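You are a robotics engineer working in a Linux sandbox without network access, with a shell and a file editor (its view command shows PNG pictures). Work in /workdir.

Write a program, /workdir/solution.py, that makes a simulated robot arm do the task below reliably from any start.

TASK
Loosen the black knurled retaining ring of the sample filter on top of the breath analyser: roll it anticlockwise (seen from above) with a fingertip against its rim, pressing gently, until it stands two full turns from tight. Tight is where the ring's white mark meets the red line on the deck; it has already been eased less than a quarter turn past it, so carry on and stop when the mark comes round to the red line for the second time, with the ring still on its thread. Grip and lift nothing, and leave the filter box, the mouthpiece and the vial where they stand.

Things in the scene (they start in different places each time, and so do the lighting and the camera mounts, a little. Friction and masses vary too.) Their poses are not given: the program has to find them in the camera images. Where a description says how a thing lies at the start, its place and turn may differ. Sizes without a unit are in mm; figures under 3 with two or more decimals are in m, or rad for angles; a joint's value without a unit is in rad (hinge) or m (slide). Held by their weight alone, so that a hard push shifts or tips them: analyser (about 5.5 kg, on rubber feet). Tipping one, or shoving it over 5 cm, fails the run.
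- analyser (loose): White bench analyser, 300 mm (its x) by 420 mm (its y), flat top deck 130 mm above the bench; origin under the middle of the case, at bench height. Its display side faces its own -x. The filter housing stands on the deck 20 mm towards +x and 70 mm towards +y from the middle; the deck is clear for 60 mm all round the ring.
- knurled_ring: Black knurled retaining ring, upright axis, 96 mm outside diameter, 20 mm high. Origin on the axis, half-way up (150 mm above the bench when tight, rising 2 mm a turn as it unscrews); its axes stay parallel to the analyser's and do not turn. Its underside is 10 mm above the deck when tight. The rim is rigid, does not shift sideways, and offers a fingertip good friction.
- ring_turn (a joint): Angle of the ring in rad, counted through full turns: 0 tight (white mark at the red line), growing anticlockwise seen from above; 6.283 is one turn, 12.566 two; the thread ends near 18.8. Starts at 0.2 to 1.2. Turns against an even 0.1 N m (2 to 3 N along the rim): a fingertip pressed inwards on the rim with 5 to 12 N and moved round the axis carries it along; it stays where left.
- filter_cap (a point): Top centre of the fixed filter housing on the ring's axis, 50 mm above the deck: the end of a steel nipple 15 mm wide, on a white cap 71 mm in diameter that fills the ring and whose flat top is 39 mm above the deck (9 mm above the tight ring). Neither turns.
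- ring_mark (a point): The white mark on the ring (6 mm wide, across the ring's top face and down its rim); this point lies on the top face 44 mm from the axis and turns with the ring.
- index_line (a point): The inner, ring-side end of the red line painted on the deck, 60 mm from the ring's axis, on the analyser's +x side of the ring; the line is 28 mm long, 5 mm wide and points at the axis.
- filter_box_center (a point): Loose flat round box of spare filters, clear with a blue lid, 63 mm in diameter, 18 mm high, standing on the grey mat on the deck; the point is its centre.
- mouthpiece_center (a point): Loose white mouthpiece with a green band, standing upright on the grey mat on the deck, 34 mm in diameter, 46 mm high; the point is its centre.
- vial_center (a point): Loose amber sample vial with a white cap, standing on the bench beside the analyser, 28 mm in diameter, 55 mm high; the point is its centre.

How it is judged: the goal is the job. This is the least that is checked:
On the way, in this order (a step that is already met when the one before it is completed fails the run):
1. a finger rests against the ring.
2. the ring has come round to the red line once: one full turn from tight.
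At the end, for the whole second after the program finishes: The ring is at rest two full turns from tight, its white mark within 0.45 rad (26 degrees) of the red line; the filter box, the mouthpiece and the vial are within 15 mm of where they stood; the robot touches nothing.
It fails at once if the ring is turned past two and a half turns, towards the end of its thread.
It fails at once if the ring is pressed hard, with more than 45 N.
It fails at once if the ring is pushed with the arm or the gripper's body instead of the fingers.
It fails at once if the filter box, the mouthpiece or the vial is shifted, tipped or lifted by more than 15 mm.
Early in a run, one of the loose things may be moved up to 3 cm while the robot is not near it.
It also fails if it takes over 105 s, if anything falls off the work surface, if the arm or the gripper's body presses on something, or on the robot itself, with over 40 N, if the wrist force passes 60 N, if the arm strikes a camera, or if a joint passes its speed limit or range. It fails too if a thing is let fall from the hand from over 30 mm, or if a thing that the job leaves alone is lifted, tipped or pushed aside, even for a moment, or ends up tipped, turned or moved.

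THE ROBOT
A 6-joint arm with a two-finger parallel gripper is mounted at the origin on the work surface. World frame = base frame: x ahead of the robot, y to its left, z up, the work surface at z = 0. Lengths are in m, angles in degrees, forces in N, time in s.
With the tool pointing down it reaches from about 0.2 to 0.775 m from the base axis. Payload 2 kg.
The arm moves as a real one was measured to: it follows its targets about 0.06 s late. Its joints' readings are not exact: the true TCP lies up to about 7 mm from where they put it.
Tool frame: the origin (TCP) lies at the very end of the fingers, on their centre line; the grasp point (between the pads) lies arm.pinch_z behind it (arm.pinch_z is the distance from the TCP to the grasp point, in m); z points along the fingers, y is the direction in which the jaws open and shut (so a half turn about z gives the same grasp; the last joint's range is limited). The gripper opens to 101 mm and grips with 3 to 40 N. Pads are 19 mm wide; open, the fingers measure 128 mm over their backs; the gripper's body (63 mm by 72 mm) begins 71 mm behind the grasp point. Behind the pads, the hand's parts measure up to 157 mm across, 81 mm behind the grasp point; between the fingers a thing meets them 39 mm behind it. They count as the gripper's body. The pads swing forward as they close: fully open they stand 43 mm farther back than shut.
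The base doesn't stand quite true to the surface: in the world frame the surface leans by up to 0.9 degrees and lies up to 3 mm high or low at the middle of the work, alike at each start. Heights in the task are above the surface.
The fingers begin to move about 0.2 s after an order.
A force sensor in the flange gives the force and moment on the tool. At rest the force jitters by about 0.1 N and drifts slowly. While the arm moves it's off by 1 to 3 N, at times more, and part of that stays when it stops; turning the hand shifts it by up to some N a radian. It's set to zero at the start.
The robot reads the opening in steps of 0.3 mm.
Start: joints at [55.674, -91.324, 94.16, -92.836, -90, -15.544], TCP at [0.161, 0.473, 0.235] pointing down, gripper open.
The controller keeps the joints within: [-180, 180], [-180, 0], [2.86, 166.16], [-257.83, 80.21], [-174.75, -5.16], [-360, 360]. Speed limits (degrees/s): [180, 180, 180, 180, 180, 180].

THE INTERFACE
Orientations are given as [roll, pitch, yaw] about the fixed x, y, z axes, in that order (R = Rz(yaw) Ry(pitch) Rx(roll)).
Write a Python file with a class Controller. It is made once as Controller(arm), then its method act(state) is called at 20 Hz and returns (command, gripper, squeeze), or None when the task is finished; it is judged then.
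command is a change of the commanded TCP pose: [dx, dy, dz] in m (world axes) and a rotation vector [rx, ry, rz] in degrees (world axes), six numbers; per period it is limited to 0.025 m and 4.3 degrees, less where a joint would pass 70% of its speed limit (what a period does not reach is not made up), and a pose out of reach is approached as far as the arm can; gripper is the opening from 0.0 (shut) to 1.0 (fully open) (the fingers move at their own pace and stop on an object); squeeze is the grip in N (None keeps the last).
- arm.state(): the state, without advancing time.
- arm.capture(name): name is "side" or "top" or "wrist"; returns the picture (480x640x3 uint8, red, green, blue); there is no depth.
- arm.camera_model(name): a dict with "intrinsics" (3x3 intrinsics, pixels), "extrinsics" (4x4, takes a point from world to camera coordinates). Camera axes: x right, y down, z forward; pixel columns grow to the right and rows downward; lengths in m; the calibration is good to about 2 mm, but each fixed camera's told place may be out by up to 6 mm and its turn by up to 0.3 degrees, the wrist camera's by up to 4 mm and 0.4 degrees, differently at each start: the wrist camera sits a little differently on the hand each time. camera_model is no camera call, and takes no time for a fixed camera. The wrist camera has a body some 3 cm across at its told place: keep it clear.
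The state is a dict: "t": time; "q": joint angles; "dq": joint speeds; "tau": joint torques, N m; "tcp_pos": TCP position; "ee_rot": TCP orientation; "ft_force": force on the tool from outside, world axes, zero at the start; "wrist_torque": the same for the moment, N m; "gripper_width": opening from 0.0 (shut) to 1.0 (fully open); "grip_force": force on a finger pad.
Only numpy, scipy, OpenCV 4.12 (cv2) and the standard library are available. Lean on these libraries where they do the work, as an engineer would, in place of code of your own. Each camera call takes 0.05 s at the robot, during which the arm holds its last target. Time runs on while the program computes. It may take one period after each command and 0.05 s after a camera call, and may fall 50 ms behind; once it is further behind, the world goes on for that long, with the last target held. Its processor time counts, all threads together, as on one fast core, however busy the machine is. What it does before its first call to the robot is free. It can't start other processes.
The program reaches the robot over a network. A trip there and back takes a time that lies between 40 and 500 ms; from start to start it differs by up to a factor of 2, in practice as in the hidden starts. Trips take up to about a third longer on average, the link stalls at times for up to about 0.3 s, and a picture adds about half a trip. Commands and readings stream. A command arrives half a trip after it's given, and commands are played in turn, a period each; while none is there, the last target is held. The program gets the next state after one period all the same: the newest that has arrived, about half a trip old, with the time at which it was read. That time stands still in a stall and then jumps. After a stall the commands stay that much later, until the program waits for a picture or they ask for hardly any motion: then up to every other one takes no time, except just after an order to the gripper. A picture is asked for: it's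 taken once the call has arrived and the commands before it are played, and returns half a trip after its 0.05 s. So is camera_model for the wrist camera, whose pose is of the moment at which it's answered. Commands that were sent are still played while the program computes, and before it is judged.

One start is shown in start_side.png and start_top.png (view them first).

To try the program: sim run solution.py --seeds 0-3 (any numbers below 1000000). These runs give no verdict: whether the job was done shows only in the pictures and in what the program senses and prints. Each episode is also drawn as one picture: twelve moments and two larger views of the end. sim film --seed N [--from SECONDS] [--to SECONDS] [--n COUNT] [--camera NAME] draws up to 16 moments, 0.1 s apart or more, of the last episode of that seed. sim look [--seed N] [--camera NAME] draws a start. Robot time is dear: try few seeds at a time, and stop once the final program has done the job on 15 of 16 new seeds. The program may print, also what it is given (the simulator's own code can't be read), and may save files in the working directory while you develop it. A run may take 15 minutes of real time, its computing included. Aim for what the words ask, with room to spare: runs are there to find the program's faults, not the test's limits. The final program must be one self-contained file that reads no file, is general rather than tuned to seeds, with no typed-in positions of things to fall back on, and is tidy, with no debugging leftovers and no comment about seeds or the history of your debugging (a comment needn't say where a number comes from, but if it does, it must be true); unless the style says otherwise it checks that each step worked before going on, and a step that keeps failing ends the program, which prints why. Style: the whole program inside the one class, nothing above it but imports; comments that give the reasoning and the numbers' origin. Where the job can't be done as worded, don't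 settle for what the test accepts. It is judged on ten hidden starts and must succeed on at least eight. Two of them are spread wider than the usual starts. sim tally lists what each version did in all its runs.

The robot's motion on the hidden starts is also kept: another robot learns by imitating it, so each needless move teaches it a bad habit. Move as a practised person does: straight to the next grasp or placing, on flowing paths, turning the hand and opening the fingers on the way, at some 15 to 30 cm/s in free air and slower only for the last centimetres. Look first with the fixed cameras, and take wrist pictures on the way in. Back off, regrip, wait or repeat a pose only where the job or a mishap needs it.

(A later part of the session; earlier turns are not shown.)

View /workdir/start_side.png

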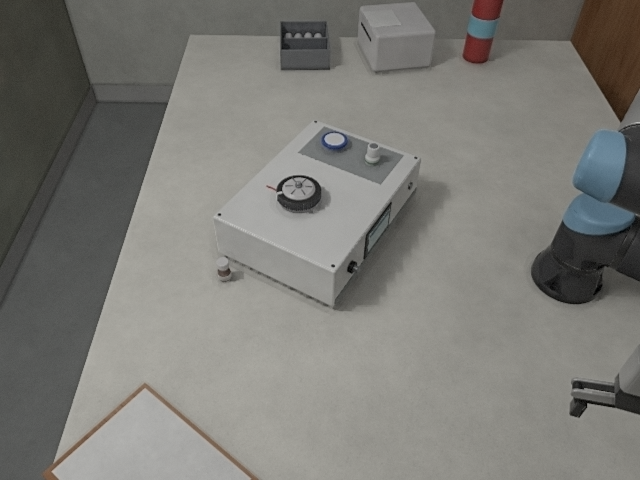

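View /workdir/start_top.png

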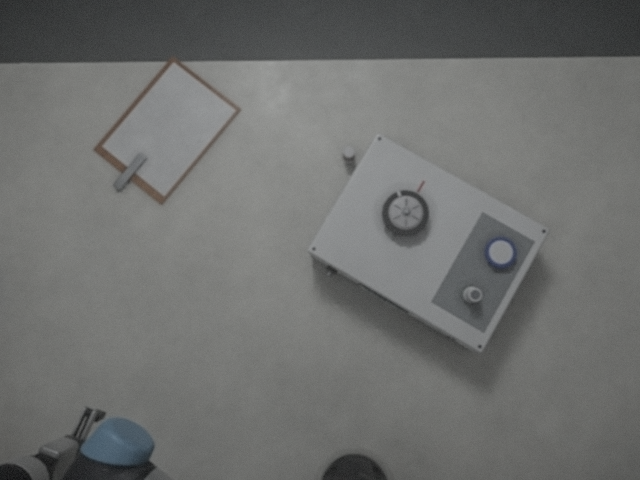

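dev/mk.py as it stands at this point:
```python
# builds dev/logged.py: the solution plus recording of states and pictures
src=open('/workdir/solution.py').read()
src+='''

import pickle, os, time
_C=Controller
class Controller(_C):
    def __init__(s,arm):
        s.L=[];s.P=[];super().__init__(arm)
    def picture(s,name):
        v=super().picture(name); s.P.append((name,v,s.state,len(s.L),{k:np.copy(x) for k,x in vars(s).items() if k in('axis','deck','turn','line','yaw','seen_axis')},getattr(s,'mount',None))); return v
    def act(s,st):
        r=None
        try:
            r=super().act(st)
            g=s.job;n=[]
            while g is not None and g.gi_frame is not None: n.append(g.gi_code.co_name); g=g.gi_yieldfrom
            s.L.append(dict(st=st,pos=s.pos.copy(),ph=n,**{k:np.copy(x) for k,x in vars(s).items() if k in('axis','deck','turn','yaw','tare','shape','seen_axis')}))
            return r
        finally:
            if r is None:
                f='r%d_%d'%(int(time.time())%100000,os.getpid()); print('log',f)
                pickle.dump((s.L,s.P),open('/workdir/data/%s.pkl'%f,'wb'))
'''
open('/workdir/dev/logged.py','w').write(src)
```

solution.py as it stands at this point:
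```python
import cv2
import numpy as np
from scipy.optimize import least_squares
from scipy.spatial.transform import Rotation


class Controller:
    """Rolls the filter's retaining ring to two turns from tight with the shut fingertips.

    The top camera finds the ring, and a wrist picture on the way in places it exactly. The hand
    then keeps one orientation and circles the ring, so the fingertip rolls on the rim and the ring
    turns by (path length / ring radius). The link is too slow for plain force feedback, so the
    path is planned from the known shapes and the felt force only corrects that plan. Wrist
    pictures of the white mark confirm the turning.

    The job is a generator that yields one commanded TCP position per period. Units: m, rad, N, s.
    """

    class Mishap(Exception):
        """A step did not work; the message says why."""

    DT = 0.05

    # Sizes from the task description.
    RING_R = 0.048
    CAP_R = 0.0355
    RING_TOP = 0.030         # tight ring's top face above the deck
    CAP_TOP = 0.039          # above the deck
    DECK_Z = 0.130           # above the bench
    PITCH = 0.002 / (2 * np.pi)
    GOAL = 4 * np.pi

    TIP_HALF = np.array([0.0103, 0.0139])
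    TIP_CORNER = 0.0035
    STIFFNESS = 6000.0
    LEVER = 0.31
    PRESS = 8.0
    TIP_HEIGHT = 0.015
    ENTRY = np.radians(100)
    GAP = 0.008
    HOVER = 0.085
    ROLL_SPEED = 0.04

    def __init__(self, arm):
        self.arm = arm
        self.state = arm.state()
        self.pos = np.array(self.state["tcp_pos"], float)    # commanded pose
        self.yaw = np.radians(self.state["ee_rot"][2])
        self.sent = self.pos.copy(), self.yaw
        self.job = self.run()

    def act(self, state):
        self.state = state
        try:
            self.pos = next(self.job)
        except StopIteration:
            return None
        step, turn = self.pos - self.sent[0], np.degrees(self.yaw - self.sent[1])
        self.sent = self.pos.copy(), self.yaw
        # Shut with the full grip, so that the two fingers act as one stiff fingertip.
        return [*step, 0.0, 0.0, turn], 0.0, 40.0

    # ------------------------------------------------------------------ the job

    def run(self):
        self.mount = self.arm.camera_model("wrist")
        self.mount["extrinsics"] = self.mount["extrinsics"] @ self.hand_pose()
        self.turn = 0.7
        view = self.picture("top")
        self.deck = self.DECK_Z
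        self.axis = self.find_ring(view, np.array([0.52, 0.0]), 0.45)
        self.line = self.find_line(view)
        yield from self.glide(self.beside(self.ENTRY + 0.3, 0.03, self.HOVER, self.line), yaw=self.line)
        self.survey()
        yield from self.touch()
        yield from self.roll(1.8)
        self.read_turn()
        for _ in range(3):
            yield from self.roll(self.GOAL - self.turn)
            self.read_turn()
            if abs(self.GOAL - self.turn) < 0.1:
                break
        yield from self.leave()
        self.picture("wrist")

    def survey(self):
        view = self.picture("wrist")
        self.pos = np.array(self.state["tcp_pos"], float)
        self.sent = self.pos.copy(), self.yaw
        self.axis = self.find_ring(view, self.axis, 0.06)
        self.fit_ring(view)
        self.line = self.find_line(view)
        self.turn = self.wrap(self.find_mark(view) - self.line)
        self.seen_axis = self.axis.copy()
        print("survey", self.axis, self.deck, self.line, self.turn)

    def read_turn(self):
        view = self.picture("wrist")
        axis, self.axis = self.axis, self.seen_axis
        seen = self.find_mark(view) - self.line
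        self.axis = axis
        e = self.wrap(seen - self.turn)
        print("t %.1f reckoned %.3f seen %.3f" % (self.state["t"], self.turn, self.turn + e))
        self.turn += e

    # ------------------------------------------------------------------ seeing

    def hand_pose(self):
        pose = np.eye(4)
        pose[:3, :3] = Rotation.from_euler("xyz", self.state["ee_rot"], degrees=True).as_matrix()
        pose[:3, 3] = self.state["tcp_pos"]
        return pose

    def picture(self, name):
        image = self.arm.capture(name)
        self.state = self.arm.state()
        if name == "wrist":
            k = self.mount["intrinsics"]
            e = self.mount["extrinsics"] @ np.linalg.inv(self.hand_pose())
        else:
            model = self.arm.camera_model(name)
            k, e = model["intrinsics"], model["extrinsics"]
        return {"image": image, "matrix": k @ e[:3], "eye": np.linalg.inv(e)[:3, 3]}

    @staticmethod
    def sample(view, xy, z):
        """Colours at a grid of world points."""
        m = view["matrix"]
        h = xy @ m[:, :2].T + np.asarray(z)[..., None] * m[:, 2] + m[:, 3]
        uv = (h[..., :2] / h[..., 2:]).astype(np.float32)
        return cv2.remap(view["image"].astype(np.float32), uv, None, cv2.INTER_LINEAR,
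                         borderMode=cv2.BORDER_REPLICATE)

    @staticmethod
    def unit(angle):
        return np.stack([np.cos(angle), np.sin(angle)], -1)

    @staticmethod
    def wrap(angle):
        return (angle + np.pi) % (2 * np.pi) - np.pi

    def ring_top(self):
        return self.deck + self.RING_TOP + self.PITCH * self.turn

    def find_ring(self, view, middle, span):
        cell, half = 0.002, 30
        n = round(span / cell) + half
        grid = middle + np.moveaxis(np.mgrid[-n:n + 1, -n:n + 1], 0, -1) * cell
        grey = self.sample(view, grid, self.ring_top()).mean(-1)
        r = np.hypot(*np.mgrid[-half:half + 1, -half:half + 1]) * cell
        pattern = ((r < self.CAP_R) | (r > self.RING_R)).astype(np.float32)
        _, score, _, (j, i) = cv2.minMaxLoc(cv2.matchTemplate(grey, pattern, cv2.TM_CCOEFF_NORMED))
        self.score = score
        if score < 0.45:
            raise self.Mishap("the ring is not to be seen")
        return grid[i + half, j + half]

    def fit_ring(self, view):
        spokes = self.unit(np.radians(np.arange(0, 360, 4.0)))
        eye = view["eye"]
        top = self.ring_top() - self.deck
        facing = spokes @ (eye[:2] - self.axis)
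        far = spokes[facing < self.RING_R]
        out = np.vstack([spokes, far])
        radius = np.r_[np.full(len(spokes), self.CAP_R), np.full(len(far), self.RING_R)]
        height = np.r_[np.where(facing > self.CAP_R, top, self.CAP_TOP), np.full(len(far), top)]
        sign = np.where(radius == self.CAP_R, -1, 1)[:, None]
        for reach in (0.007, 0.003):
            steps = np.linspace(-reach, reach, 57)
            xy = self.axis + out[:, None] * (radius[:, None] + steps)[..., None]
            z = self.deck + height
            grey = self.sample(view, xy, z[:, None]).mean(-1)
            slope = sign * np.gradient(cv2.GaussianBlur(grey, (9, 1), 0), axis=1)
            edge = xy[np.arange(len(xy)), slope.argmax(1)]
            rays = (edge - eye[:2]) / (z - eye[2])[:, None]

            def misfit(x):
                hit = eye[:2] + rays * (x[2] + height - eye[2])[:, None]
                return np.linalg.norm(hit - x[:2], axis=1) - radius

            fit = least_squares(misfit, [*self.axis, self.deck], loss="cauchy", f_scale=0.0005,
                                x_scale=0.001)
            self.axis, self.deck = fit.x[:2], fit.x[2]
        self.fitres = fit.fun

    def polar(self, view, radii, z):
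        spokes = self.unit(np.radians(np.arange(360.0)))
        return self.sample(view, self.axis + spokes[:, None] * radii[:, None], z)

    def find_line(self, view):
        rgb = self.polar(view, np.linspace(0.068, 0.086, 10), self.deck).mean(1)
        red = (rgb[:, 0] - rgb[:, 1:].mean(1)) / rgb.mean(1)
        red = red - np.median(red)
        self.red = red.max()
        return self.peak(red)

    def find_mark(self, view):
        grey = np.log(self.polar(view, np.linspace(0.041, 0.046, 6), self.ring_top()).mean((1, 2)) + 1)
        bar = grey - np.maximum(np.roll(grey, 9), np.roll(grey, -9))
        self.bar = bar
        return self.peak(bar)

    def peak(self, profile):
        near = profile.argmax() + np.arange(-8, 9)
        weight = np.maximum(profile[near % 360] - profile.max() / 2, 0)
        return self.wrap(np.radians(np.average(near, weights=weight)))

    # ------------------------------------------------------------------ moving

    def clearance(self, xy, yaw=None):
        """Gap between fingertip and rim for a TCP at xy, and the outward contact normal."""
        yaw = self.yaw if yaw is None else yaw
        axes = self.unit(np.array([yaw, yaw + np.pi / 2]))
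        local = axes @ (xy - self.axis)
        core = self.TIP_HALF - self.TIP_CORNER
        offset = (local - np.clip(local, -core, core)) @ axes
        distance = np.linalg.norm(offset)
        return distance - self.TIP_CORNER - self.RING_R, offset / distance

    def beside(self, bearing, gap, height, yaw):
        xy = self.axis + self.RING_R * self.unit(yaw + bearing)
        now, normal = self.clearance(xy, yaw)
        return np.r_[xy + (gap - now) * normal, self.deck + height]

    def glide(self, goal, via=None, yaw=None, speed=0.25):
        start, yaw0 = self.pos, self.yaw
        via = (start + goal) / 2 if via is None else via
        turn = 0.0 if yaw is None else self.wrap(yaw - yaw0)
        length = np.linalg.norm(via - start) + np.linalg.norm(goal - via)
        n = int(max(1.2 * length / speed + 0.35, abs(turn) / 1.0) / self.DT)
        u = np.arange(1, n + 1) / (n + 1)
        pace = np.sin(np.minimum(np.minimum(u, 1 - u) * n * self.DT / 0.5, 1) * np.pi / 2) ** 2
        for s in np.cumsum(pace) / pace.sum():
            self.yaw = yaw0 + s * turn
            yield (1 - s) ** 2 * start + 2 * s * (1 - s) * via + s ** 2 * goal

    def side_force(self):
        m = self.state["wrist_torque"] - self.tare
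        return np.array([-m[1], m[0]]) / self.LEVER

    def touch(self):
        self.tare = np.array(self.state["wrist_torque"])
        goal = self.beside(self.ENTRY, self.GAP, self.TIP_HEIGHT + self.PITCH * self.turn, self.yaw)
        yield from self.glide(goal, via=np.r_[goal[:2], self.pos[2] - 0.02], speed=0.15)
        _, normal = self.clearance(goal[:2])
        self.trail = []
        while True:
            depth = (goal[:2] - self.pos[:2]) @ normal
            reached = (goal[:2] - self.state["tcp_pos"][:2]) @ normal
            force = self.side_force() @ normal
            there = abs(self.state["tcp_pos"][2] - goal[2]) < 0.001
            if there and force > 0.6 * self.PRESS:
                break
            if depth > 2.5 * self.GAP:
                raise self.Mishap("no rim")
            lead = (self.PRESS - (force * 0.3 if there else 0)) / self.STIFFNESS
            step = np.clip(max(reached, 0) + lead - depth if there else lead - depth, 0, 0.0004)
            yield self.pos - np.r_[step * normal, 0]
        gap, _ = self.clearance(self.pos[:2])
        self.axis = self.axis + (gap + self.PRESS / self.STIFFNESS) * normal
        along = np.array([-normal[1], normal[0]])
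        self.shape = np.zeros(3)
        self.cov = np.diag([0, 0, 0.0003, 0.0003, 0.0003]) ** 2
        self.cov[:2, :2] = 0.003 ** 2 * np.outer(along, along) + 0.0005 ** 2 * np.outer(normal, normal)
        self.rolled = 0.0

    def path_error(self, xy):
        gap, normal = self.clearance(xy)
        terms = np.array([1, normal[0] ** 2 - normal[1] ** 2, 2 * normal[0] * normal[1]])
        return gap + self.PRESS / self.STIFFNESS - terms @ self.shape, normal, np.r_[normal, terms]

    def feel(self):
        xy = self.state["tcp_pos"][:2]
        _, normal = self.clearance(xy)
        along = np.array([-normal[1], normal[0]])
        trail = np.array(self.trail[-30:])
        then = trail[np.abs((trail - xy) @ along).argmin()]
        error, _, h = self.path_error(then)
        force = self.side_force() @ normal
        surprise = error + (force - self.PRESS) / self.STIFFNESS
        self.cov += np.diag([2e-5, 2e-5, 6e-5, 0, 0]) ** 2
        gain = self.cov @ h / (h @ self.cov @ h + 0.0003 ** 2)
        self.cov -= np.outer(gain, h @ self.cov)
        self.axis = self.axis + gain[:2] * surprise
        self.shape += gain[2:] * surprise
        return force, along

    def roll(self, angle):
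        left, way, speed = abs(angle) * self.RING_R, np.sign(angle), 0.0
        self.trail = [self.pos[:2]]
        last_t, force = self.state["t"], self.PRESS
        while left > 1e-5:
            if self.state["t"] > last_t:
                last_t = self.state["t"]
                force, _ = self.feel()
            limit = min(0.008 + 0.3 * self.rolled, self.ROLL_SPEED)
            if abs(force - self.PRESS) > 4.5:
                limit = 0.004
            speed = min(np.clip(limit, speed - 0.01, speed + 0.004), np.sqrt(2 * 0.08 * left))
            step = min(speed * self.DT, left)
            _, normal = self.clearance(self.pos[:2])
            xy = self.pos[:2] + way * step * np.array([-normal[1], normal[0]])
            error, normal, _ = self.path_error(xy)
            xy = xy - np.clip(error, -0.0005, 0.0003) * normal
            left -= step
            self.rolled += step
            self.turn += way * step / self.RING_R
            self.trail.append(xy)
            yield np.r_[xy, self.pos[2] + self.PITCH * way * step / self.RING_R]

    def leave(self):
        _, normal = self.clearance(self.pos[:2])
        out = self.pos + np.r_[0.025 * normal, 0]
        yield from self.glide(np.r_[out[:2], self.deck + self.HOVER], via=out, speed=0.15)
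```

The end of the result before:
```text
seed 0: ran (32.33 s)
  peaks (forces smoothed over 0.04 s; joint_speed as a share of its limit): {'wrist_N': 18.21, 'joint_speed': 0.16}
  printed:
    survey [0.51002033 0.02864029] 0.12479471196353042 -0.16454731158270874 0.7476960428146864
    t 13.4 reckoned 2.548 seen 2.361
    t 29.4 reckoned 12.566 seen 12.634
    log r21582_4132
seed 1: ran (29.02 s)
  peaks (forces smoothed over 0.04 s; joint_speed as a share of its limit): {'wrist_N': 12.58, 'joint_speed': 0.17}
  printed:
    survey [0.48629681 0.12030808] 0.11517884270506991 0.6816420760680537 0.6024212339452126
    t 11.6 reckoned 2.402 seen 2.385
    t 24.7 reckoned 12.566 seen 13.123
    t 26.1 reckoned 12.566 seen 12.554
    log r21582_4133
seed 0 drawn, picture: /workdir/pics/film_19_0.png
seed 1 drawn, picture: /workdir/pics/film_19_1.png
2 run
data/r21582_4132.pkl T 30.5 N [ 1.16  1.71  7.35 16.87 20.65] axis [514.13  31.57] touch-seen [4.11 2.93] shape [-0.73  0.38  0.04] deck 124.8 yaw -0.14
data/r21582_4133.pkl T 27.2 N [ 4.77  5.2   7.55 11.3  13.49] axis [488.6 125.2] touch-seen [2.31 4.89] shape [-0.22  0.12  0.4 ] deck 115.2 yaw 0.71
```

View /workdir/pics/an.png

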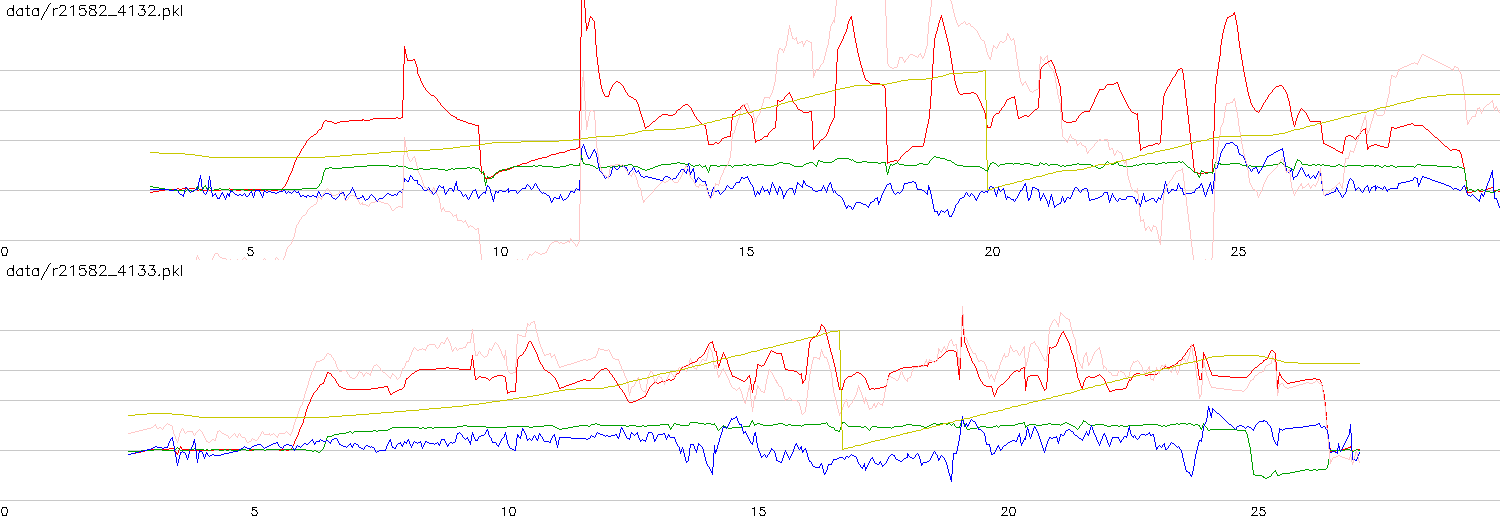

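```bash
cd /workdir; cat > dev/prof.py <<'E'
import pickle,sys,glob,numpy as np,cv2,os
np.set_printoptions(precision=2,suppress=True,linewidth=200)
fs=sorted(glob.glob('data/r*.pkl'),key=os.path.getmtime)[-int(sys.argv[1]):]
rows=[]
for f in fs:
    L,P=pickle.load(open(f,'rb'))
    R=[l for l in L if 'roll' in l['ph']]; c=R[-1]['axis'];y=R[-1]['yaw']
    ax=np.array([[np.cos(y),np.sin(y)],[-np.sin(y),np.cos(y)]])
    im=np.full((300,1500,3),255,np.uint8)
    for v in range(-3,4): cv2.line(im,(0,150-v*45),(1500,150-v*45),(200,200,200))
    for v in range(0,361,45): cv2.line(im,(v*4,0),(v*4,300),(200,200,200))
    pa=0;lap=0;pN=8
    for l in R:
        s=l['st'];m=s['wrist_torque']-l['tare'];F=ax@np.array([-m[1],m[0]])/.31
        lo=ax@(s['tcp_pos'][:2]-c);o=(lo-np.clip(lo,[-.0068,-.0104],[.0068,.0104]));n=o/np.linalg.norm(o)
        g=(np.linalg.norm(o)-.0515+F@n/20000)*1e3;a=np.degrees(np.arctan2(lo[1],lo[0]))%360
        if a<pa-100:lap+=1
        pa=a
        cv2.circle(im,(int(a*4),int(150-g*45)),2,[(0,0,255),(255,0,0),(0,0,0)][lap],-1)
        if len(sys.argv)>2 and float(sys.argv[2])<s['t']<float(sys.argv[3]): print('%.2f %.1f'%(s['t'],a),lo*1e3,'z %.2f'%(s['tcp_pos'][2]*1e3),F,'%.2f'%g,s['ft_force'][2].round(1),s['wrist_torque'][2].round(3),round(s['gripper_width'],4),round(s['grip_force'],1))
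        pN=F@n
    rows.append(im)
cv2.imwrite('pics/prof.png',np.vstack(rows))
E
python3 dev/prof.py 2 7.8 8.3;python3 dev/prof.py 2 11.4 11.9; python3 - <<'E'
import pickle,glob,cv2,numpy as np
rows=[]
for f in sorted(glob.glob('data/r*.pkl')):
    L,P=pickle.load(open(f,'rb')); rows.append(np.hstack([p[1]['image'][:,:,::-1] for p in P[1:4]]))
cv2.imwrite('pics/a.png',np.vstack(rows))
E
```

View /workdir/pics/prof.png

View /workdir/pics/a.png

```text
7.82 113.5 [-24.76  56.89] z 140.18 [-0.1   7.54] -1.31 -0.7 -0.005 -0.0 3.5
7.88 114.2 [-25.4   56.64] z 140.18 [-0.24  7.58] -1.30 -0.4 -0.003 -0.0 3.5
7.92 114.7 [-25.97  56.41] z 140.17 [-0.33  7.53] -1.30 -0.4 -0.012 -0.0 3.5
7.97 115.3 [-26.54  56.18] z 140.17 [-0.49  7.51] -1.29 -0.5 -0.009 -0.0 3.5
8.03 115.9 [-27.11  55.93] z 140.16 [-0.59  7.55] -1.29 -0.4 -0.008 -0.0 3.5
8.06 116.2 [-27.5   55.76] z 140.16 [-0.59  7.57] -1.28 -0.5 -0.01 -0.0 3.5
8.12 117.0 [-28.28  55.4 ] z 140.16 [-0.76  7.54] -1.28 -0.2 -0.01 -0.0 3.5
8.18 117.6 [-28.86  55.12] z 140.16 [-0.88  7.53] -1.28 -0.3 -0.017 -0.0 3.5
8.22 118.2 [-29.68  55.33] z 140.09 [-3.95 14.02] -0.37 1.1 0.046 0.0 6.7
8.28 118.8 [-30.33  55.16] z 140.10 [-3.47 12.64] -0.30 0.8 0.041 -0.0 6.2
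7.85 114.8 [-26.43  57.11] z 130.24 [-0.02  6.06] -0.55 0.3 0.084 -0.0 2.8
7.90 115.4 [-26.99  56.88] z 130.24 [-0.17  6.23] -0.54 0.1 0.088 -0.0 2.8
7.94 115.8 [-27.45  56.67] z 130.23 [-0.26  6.3 ] -0.54 0.5 0.075 -0.0 2.9
8.00 116.5 [-28.11  56.37] z 130.23 [-0.36  6.45] -0.53 0.8 0.082 -0.0 3.0
8.05 117.1 [-28.68  56.1 ] z 130.22 [-0.55  6.53] -0.53 0.4 0.082 -0.0 3.0
8.10 117.7 [-29.25  55.81] z 130.22 [-0.7   6.71] -0.52 0.8 0.088 -0.0 3.1
8.13 118.1 [-29.64  55.64] z 130.20 [-1.06  7.44] -0.47 0.6 0.095 -0.0 3.5
8.18 118.5 [-30.12  55.4 ] z 130.19 [-1.21  7.49] -0.46 1.1 0.069 -0.0 3.5
8.23 119.2 [-30.81  55.03] z 130.18 [-1.41  7.71] -0.44 0.2 0.099 -0.0 3.7
8.28 119.9 [-31.41  54.71] z 130.17 [-1.65  7.93] -0.43 0.9 0.101 -0.0 3.8
11.44 148.0 [-50.65  31.69] z 140.29 [-2.31  3.78] -2.57 -1.0 -0.054 -0.0 1.8
11.53 148.5 [-50.82  31.12] z 140.29 [-2.47  3.96] -2.65 -0.7 -0.049 -0.0 1.9
11.57 149.1 [-51.03  30.54] z 140.28 [-2.5   3.97] -2.70 -0.5 -0.067 -0.0 1.9
11.60 149.5 [-51.17  30.18] z 140.28 [-2.58  3.98] -2.72 -0.2 -0.06 -0.0 1.9
11.68 150.9 [-51.67  28.81] z 140.28 [-2.76  3.87] -2.79 -0.2 -0.058 -0.0 2.0
11.72 152.0 [-52.06  27.71] z 140.28 [-2.91  3.84] -2.84 0.1 -0.066 -0.0 2.0
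11.78 153.2 [-52.43  26.54] z 140.28 [-3.12  3.81] -2.89 -0.0 -0.064 -0.0 2.1
11.82 154.4 [-52.84  25.37] z 140.26 [-18.05  10.  ] -2.07 4.0 -0.049 -0.0 10.3
11.86 155.1 [-54.3   25.16] z 139.78 [-18.68   9.21] -0.73 4.5 -0.079 -0.0 9.7
11.62 184.1 [-58.15  -4.21] z 130.65 [-6.98  2.44] 0.20 1.1 0.081 0.0 3.5
11.68 184.1 [-58.15  -4.21] z 130.65 [-7.01  2.43] 0.20 1.1 0.074 0.0 3.5
11.73 184.1 [-58.15  -4.21] z 130.65 [-6.98  2.4 ] 0.20 1.1 0.072 0.0 3.5
11.79 184.1 [-58.15  -4.21] z 130.65 [-7.    2.39] 0.20 1.2 0.079 0.0 3.5
11.83 184.2 [-58.15  -4.27] z 130.66 [-7.02  2.57] 0.20 1.5 0.069 0.0 3.5
11.88 184.4 [-58.15  -4.5 ] z 130.66 [-7.27  2.6 ] 0.21 1.3 0.089 0.0 3.6
```

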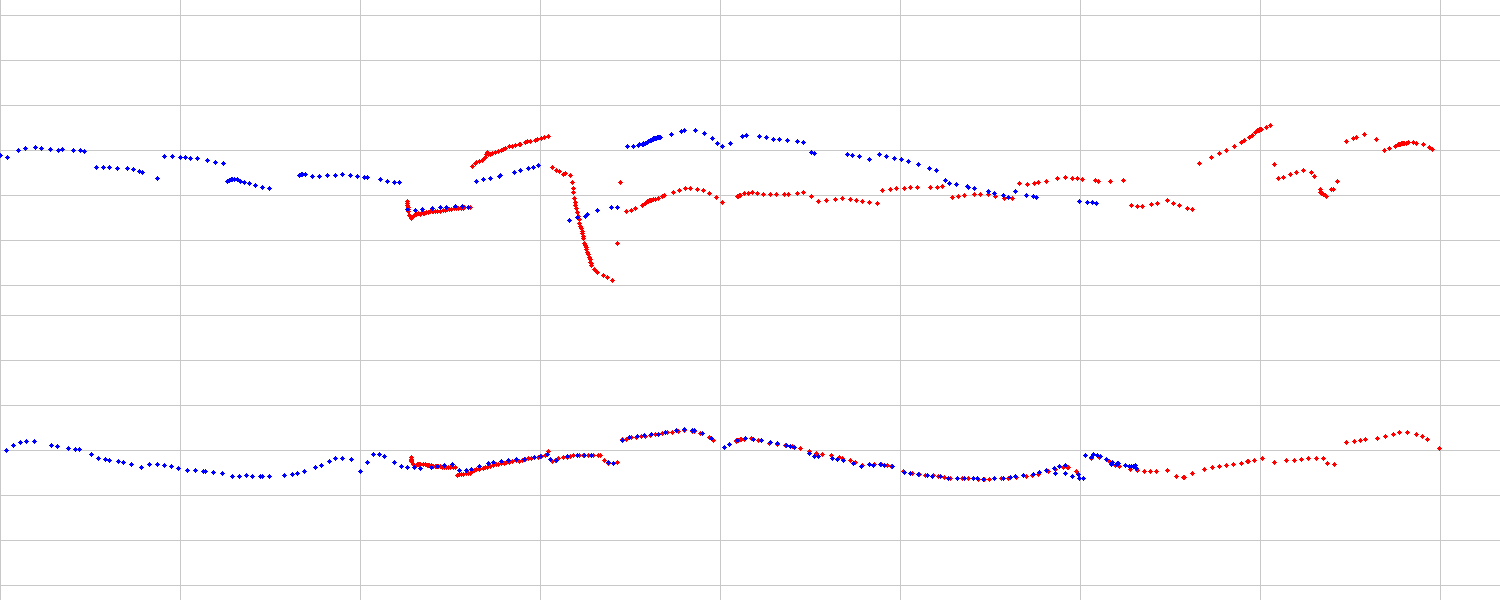

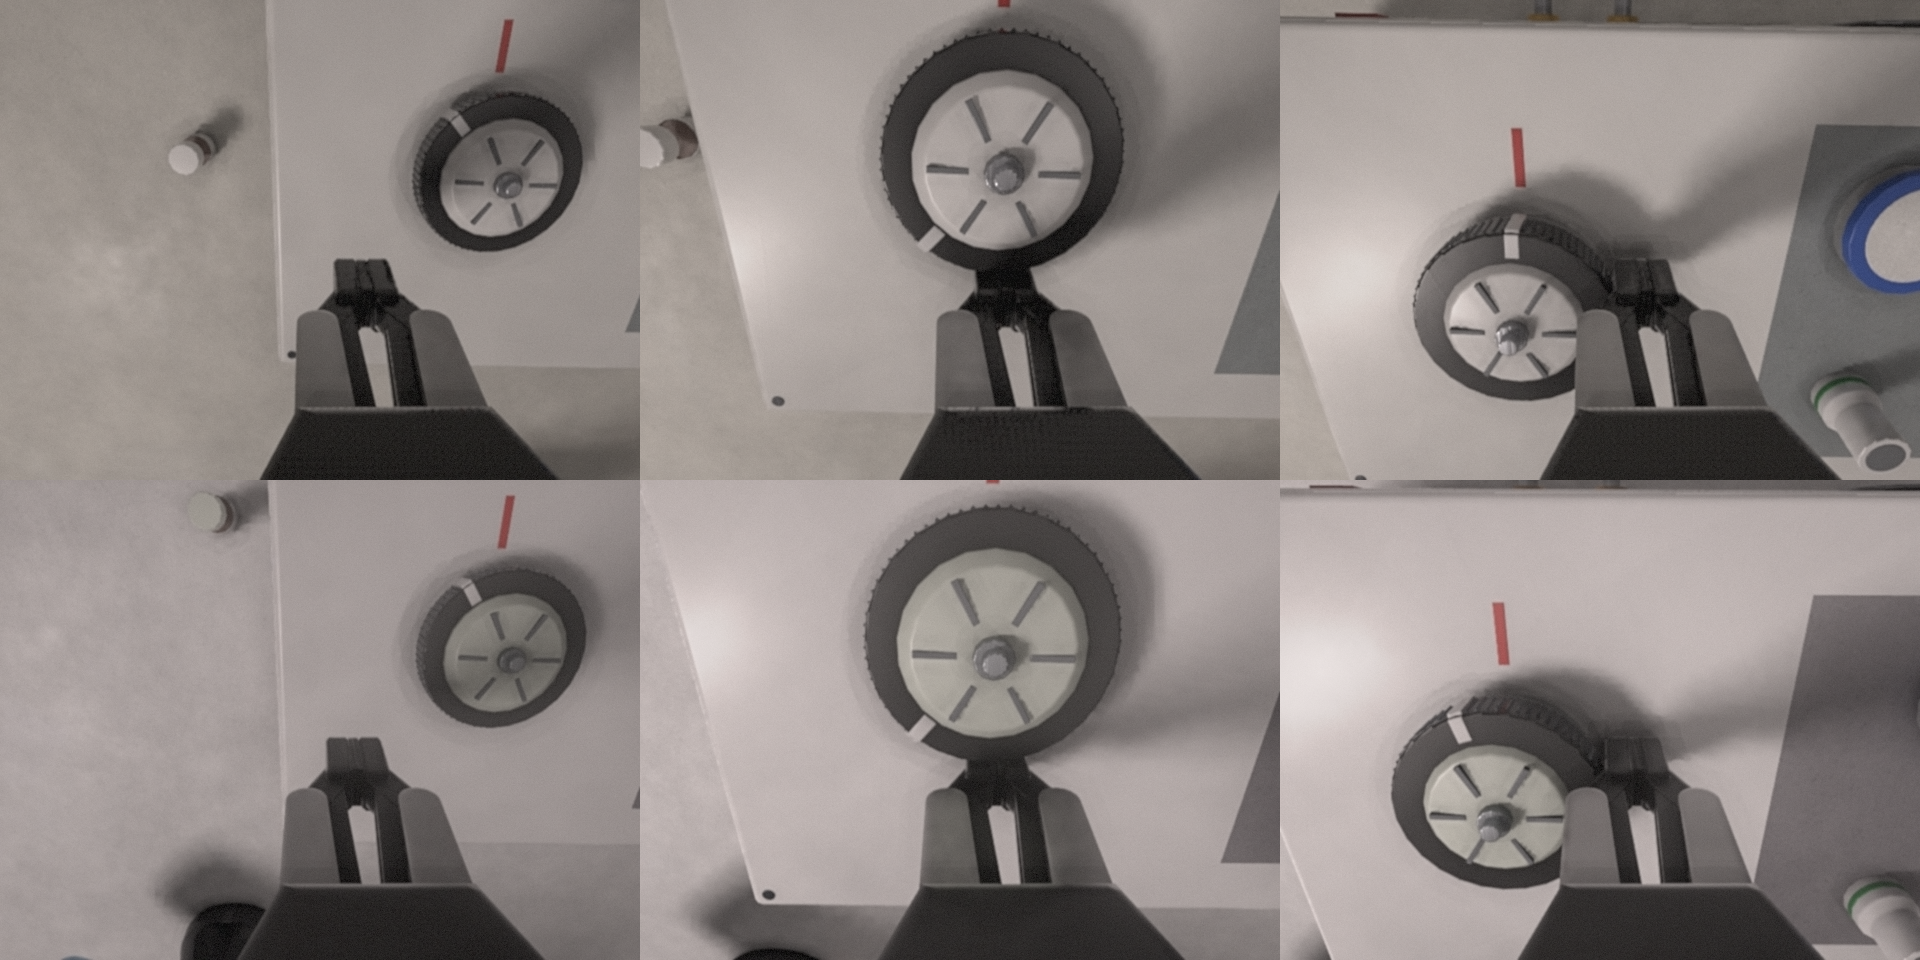

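```bash
cd /workdir; cat dev/logged.py - > dev/e2.py <<'E'
_D=Controller
class Controller(_D):
    ROLL_SPEED=.03
    def run(s):
        s.mount = s.arm.camera_model("wrist")
        s.mount["extrinsics"] = s.mount["extrinsics"] @ s.hand_pose()
        s.turn=.7; v=s.picture('top'); s.deck=.13
        s.axis=s.find_ring(v,np.array([.52,0]),.45); s.line=s.find_line(v)
        yield from s.glide(s.beside(s.ENTRY+.3,.03,s.HOVER,s.line),yaw=s.line)
        s.survey(); s.deck=.1276; s.PITCH=0; s.ENTRY=np.radians(85)
        for h in (.004,.008,.012,.017,.022):
            s.TIP_HEIGHT=h+.001; s.axis=np.array([.5133,.0322]); s.GAP=.004
            yield from s.touch(); s.cov[:2,:2]=np.eye(2)*.0007**2; s.rolled=.05
            yield from s.roll(4.6)
            yield from s.roll(-4.6)
            yield from s.glide(s.beside(s.ENTRY,.006,h+.001,s.yaw))
            for i in range(12): yield s.pos
E
sim run dev/e2.py --seeds 0
cat > dev/prof2.py <<'E'
import pickle,sys,glob,numpy as np,cv2,os
f=sorted(glob.glob('data/r*.pkl'),key=os.path.getmtime)[-1]
L,P=pickle.load(open(f,'rb'));rows=[]
RR=[l for l in L if 'roll' in l['ph']]
for z in sorted({round(l['pos'][2],4) for l in RR}):
    R=[l for l in RR if round(l['pos'][2],4)==z]; c=np.array([.5133,.0322]);y=R[-1]['yaw']
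    ax=np.array([[np.cos(y),np.sin(y)],[-np.sin(y),np.cos(y)]])
    im=np.full((240,1500,3),255,np.uint8)
    for v in range(-3,4): cv2.line(im,(0,120-v*40),(1500,120-v*40),(200,200,200))
    for v in range(90,361,45): cv2.line(im,((v-70)*6,0),((v-70)*6,300),(200,200,200))
    pa=0;N=[]
    for l in R:
        s=l['st'];m=s['wrist_torque']-l['tare'];F=ax@np.array([-m[1],m[0]])/.31
        lo=ax@(s['tcp_pos'][:2]-c);o=(lo-np.clip(lo,[-.0068,-.0104],[.0068,.0104]));n=o/np.linalg.norm(o)
        g=(np.linalg.norm(o)-.0515+F@n/20000)*1e3;a=np.degrees(np.arctan2(lo[1],lo[0]))%360
        cv2.circle(im,(int((a-70)*6),int(120-g*40)),2,[(0,0,255),(255,0,0)][int(a<pa)],-1);pa=a;N.append(F@n)
    cv2.putText(im,'h %.1f N %.1f..%.1f'%(z*1e3-127.6,min(N),max(N)),(5,15),0,.5,0)
    rows.append(im)
cv2.imwrite('pics/prof.png',np.vstack(rows))
E
python3 dev/prof2.py
```

View /workdir/pics/prof.png

```text
seed 0: stopped at 105.01 s: out of time (105.01 s)
  peaks (forces smoothed over 0.04 s; joint_speed as a share of its limit): {'wrist_N': 55.73, 'joint_speed': 0.16}
  printed:
    survey [0.51002033 0.02864029] 0.12479471196353042 -0.16454731158270874 0.7476960428146864
seed 0 drawn, picture: /workdir/pics/film_20_0.png
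1 run
```

```text
read_image /workdir/pics/prof.png failed: ret.returncode=1, ret.stderr=b'convert: the picture is 1500x9360 pixels; each side may be at most 4096\n'
```

View /workdir/pics/film_20_0.png

```bash
cd /workdir; sim film --seed 0 --from 4 --to 104 --n 16 --camera wrist
```

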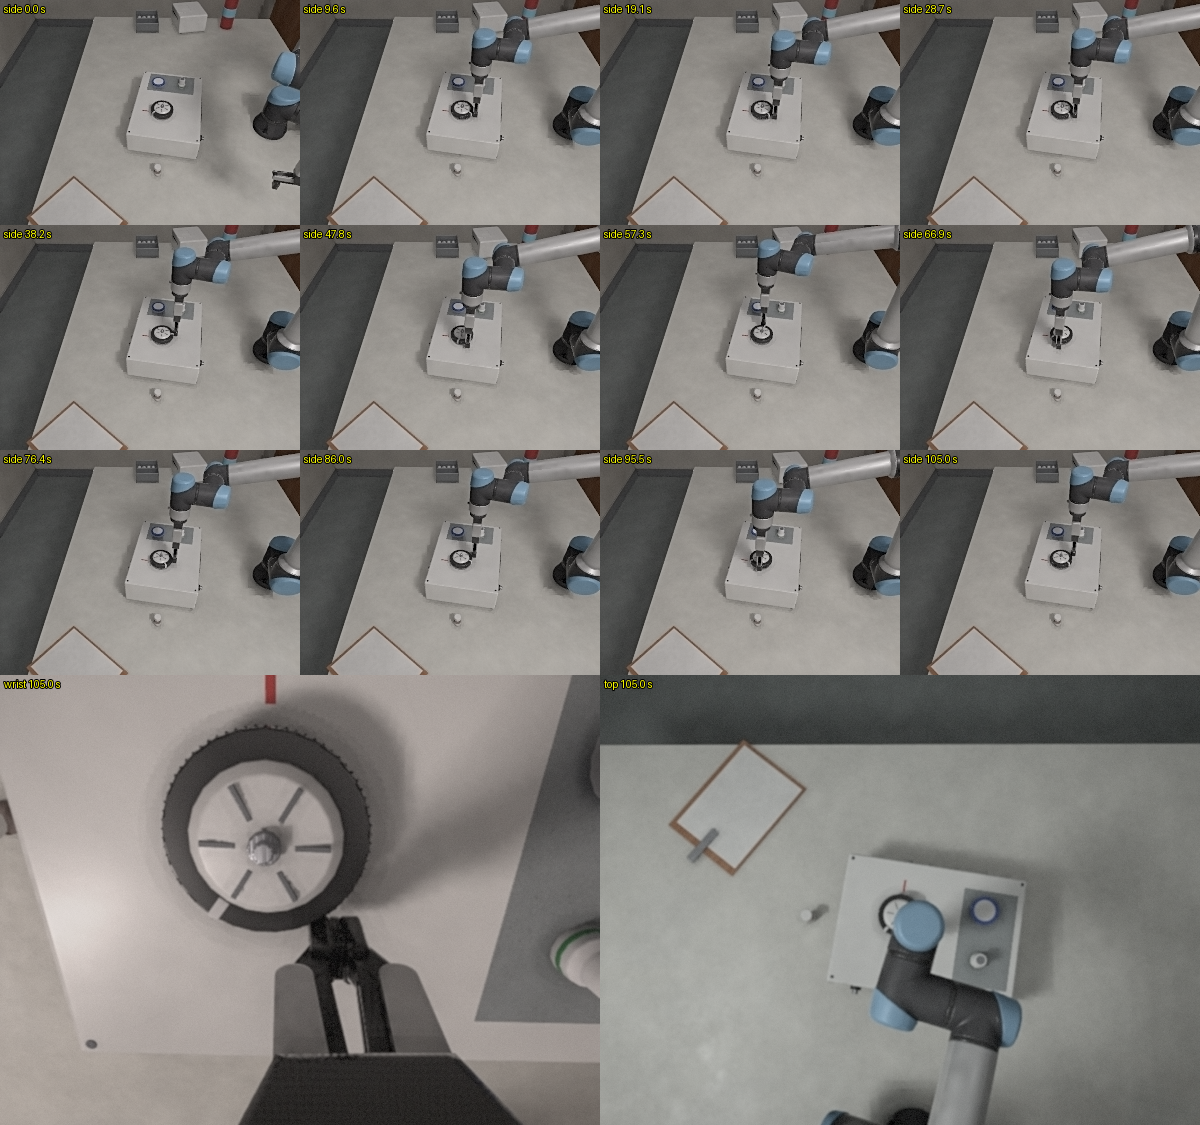

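```text
picture: /workdir/pics/part_0_0.png
```

```bash
cd /workdir; sed -i 's/via=np.r_\[goal\[:2\], self.pos\[2\] - 0.02\]/via=np.r_[goal[:2], (2 * self.pos[2] + goal[2]) \/ 3]/' solution.py; python3 dev/mk.py
cat dev/logged.py - > dev/e2.py <<'E'
_D=Controller
class Controller(_D):
    ROLL_SPEED=.03
    def run(s):
        s.mount = s.arm.camera_model("wrist")
        s.mount["extrinsics"] = s.mount["extrinsics"] @ s.hand_pose()
        s.turn=.7; v=s.picture('top'); s.deck=.13
        s.axis=s.find_ring(v,np.array([.52,0]),.45); s.line=s.find_line(v)
        yield from s.glide(s.beside(s.ENTRY+.3,.03,s.HOVER,s.line),yaw=s.line)
        s.survey(); s.deck=.1276; s.PITCH=0; s.ENTRY=np.radians(85); s.axis=np.array([.5133,.0322])
        for k,h in enumerate((.004,.007,.010,.014,.018,.023)):
            if s.state['t']>85: return
            s.TIP_HEIGHT=h; s.GAP=.003
            yield from s.touch(); s.cov[:2,:2]=np.eye(2)*.0007**2; s.rolled=.05
            yield from s.roll(3.3*(-1)**k)
            s.ENTRY=np.arctan2(*(s.pos[:2]-s.axis)[::-1])-s.yaw
            yield from s.glide(s.beside(s.ENTRY,.003,h,s.yaw))
            for i in range(12): yield s.pos
E
sim run dev/e2.py --seeds 0; python3 dev/prof2.py
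```

View /workdir/pics/prof.png

```text
seed 0: stopped at 54.15 s: the program stopped with an error, or used up its computing time (54.15 s)
  peaks (forces smoothed over 0.04 s; joint_speed as a share of its limit): {'wrist_N': 20.29, 'joint_speed': 0.16}
  printed:
    Traceback (most recent call last):
      File "/workdir/dev/e2.py", line 327, in act
        r=super().act(st)
      File "/workdir/dev/e2.py", line 55, in act
        self.pos = next(self.job)
                   ~~~~^^^^^^^^^^
      File "/workdir/dev/e2.py", line 349, in run
        yield from s.touch(); s.cov[:2,:2]=np.eye(2)*.0007**2; s.rolled=.05
        ^^^^^^^^^^^^^^^^^^^^
      File "/workdir/dev/e2.py", line 255, in touch
        raise self.Mishap("no rim")
    program.Controller.Mishap: no rim
    survey [0.51002033 0.02864029] 0.12479471196353042 -0.16454731158270874 0.7476960428146864
    log r21836_6946
seed 0 drawn, picture: /workdir/pics/film_21_0.png
1 run
```

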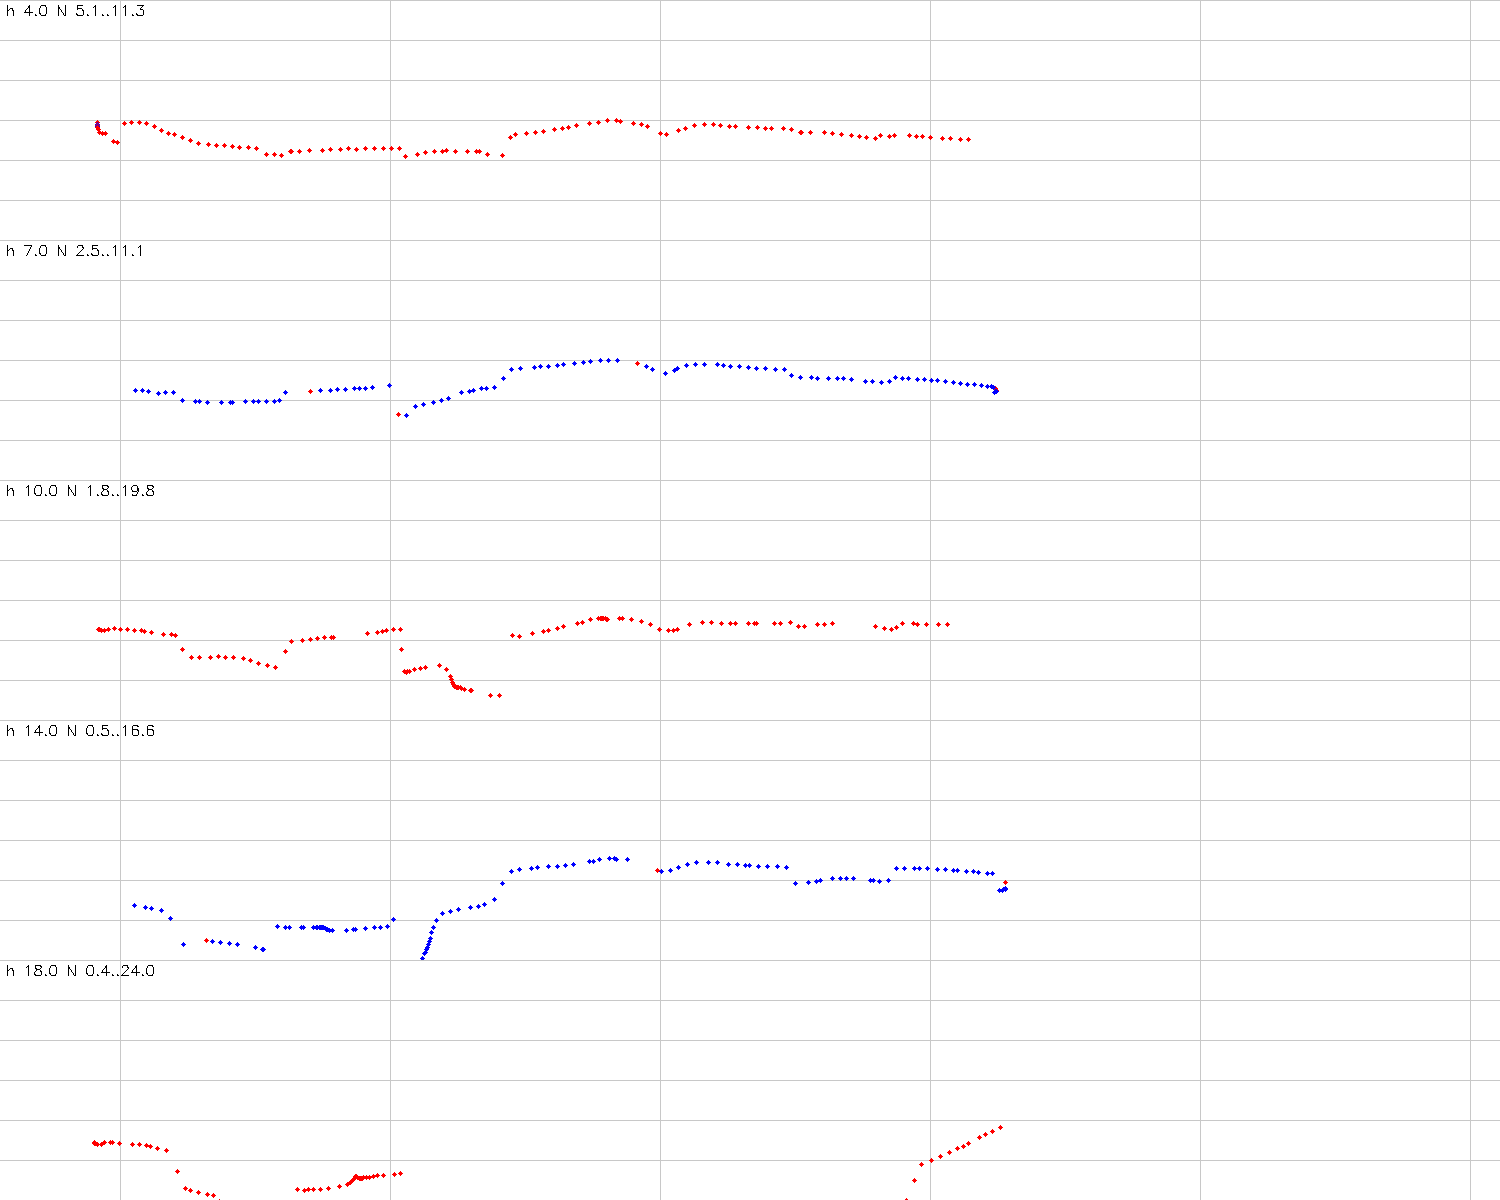

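```bash
cd /workdir; python3 - <<'E'
import pickle,glob,cv2,numpy as np
fs=sorted(glob.glob('data/g*'))
rows=[]
for i in (0,6,11):
    d=pickle.load(open(fs[i],'rb')); im=d['wrist'][290:400,:,::-1]
    rows.append(cv2.resize(np.hstack([im[:,160:280],im[:,470:600]]),None,fx=4,fy=4,interpolation=cv2.INTER_CUBIC))
    print(d['wrist_m']['intrinsics'][[0,0,1],[0,2,2]],d['st']['gripper_width'])
L,P=pickle.load(open(sorted(glob.glob('data/r*'))[0],'rb'))
im=P[1][1]['image'][:,:,::-1]
r=np.vstack([cv2.resize(im[80:260,400:600],None,fx=4,fy=4,interpolation=cv2.INTER_CUBIC),cv2.resize(im[240:480,250:570],(800,600),interpolation=cv2.INTER_CUBIC)])
cv2.imwrite('pics/a.png',np.clip(np.hstack([np.vstack(rows),r])*1.4,0,255))
E
```

View /workdir/pics/a.png

```text
[396.88959889 323.46396258 240.806222  ] 1.000376984126984
[396.88959889 323.46396258 240.806222  ] 1.000376984126984
[396.88959889 323.46396258 240.806222  ] 1.000376984126984
[ WARN:0@0.157] global loadsave.cpp:1063 imwrite_ Unsupported depth image for selected encoder is fallbacked to CV_8U.
```

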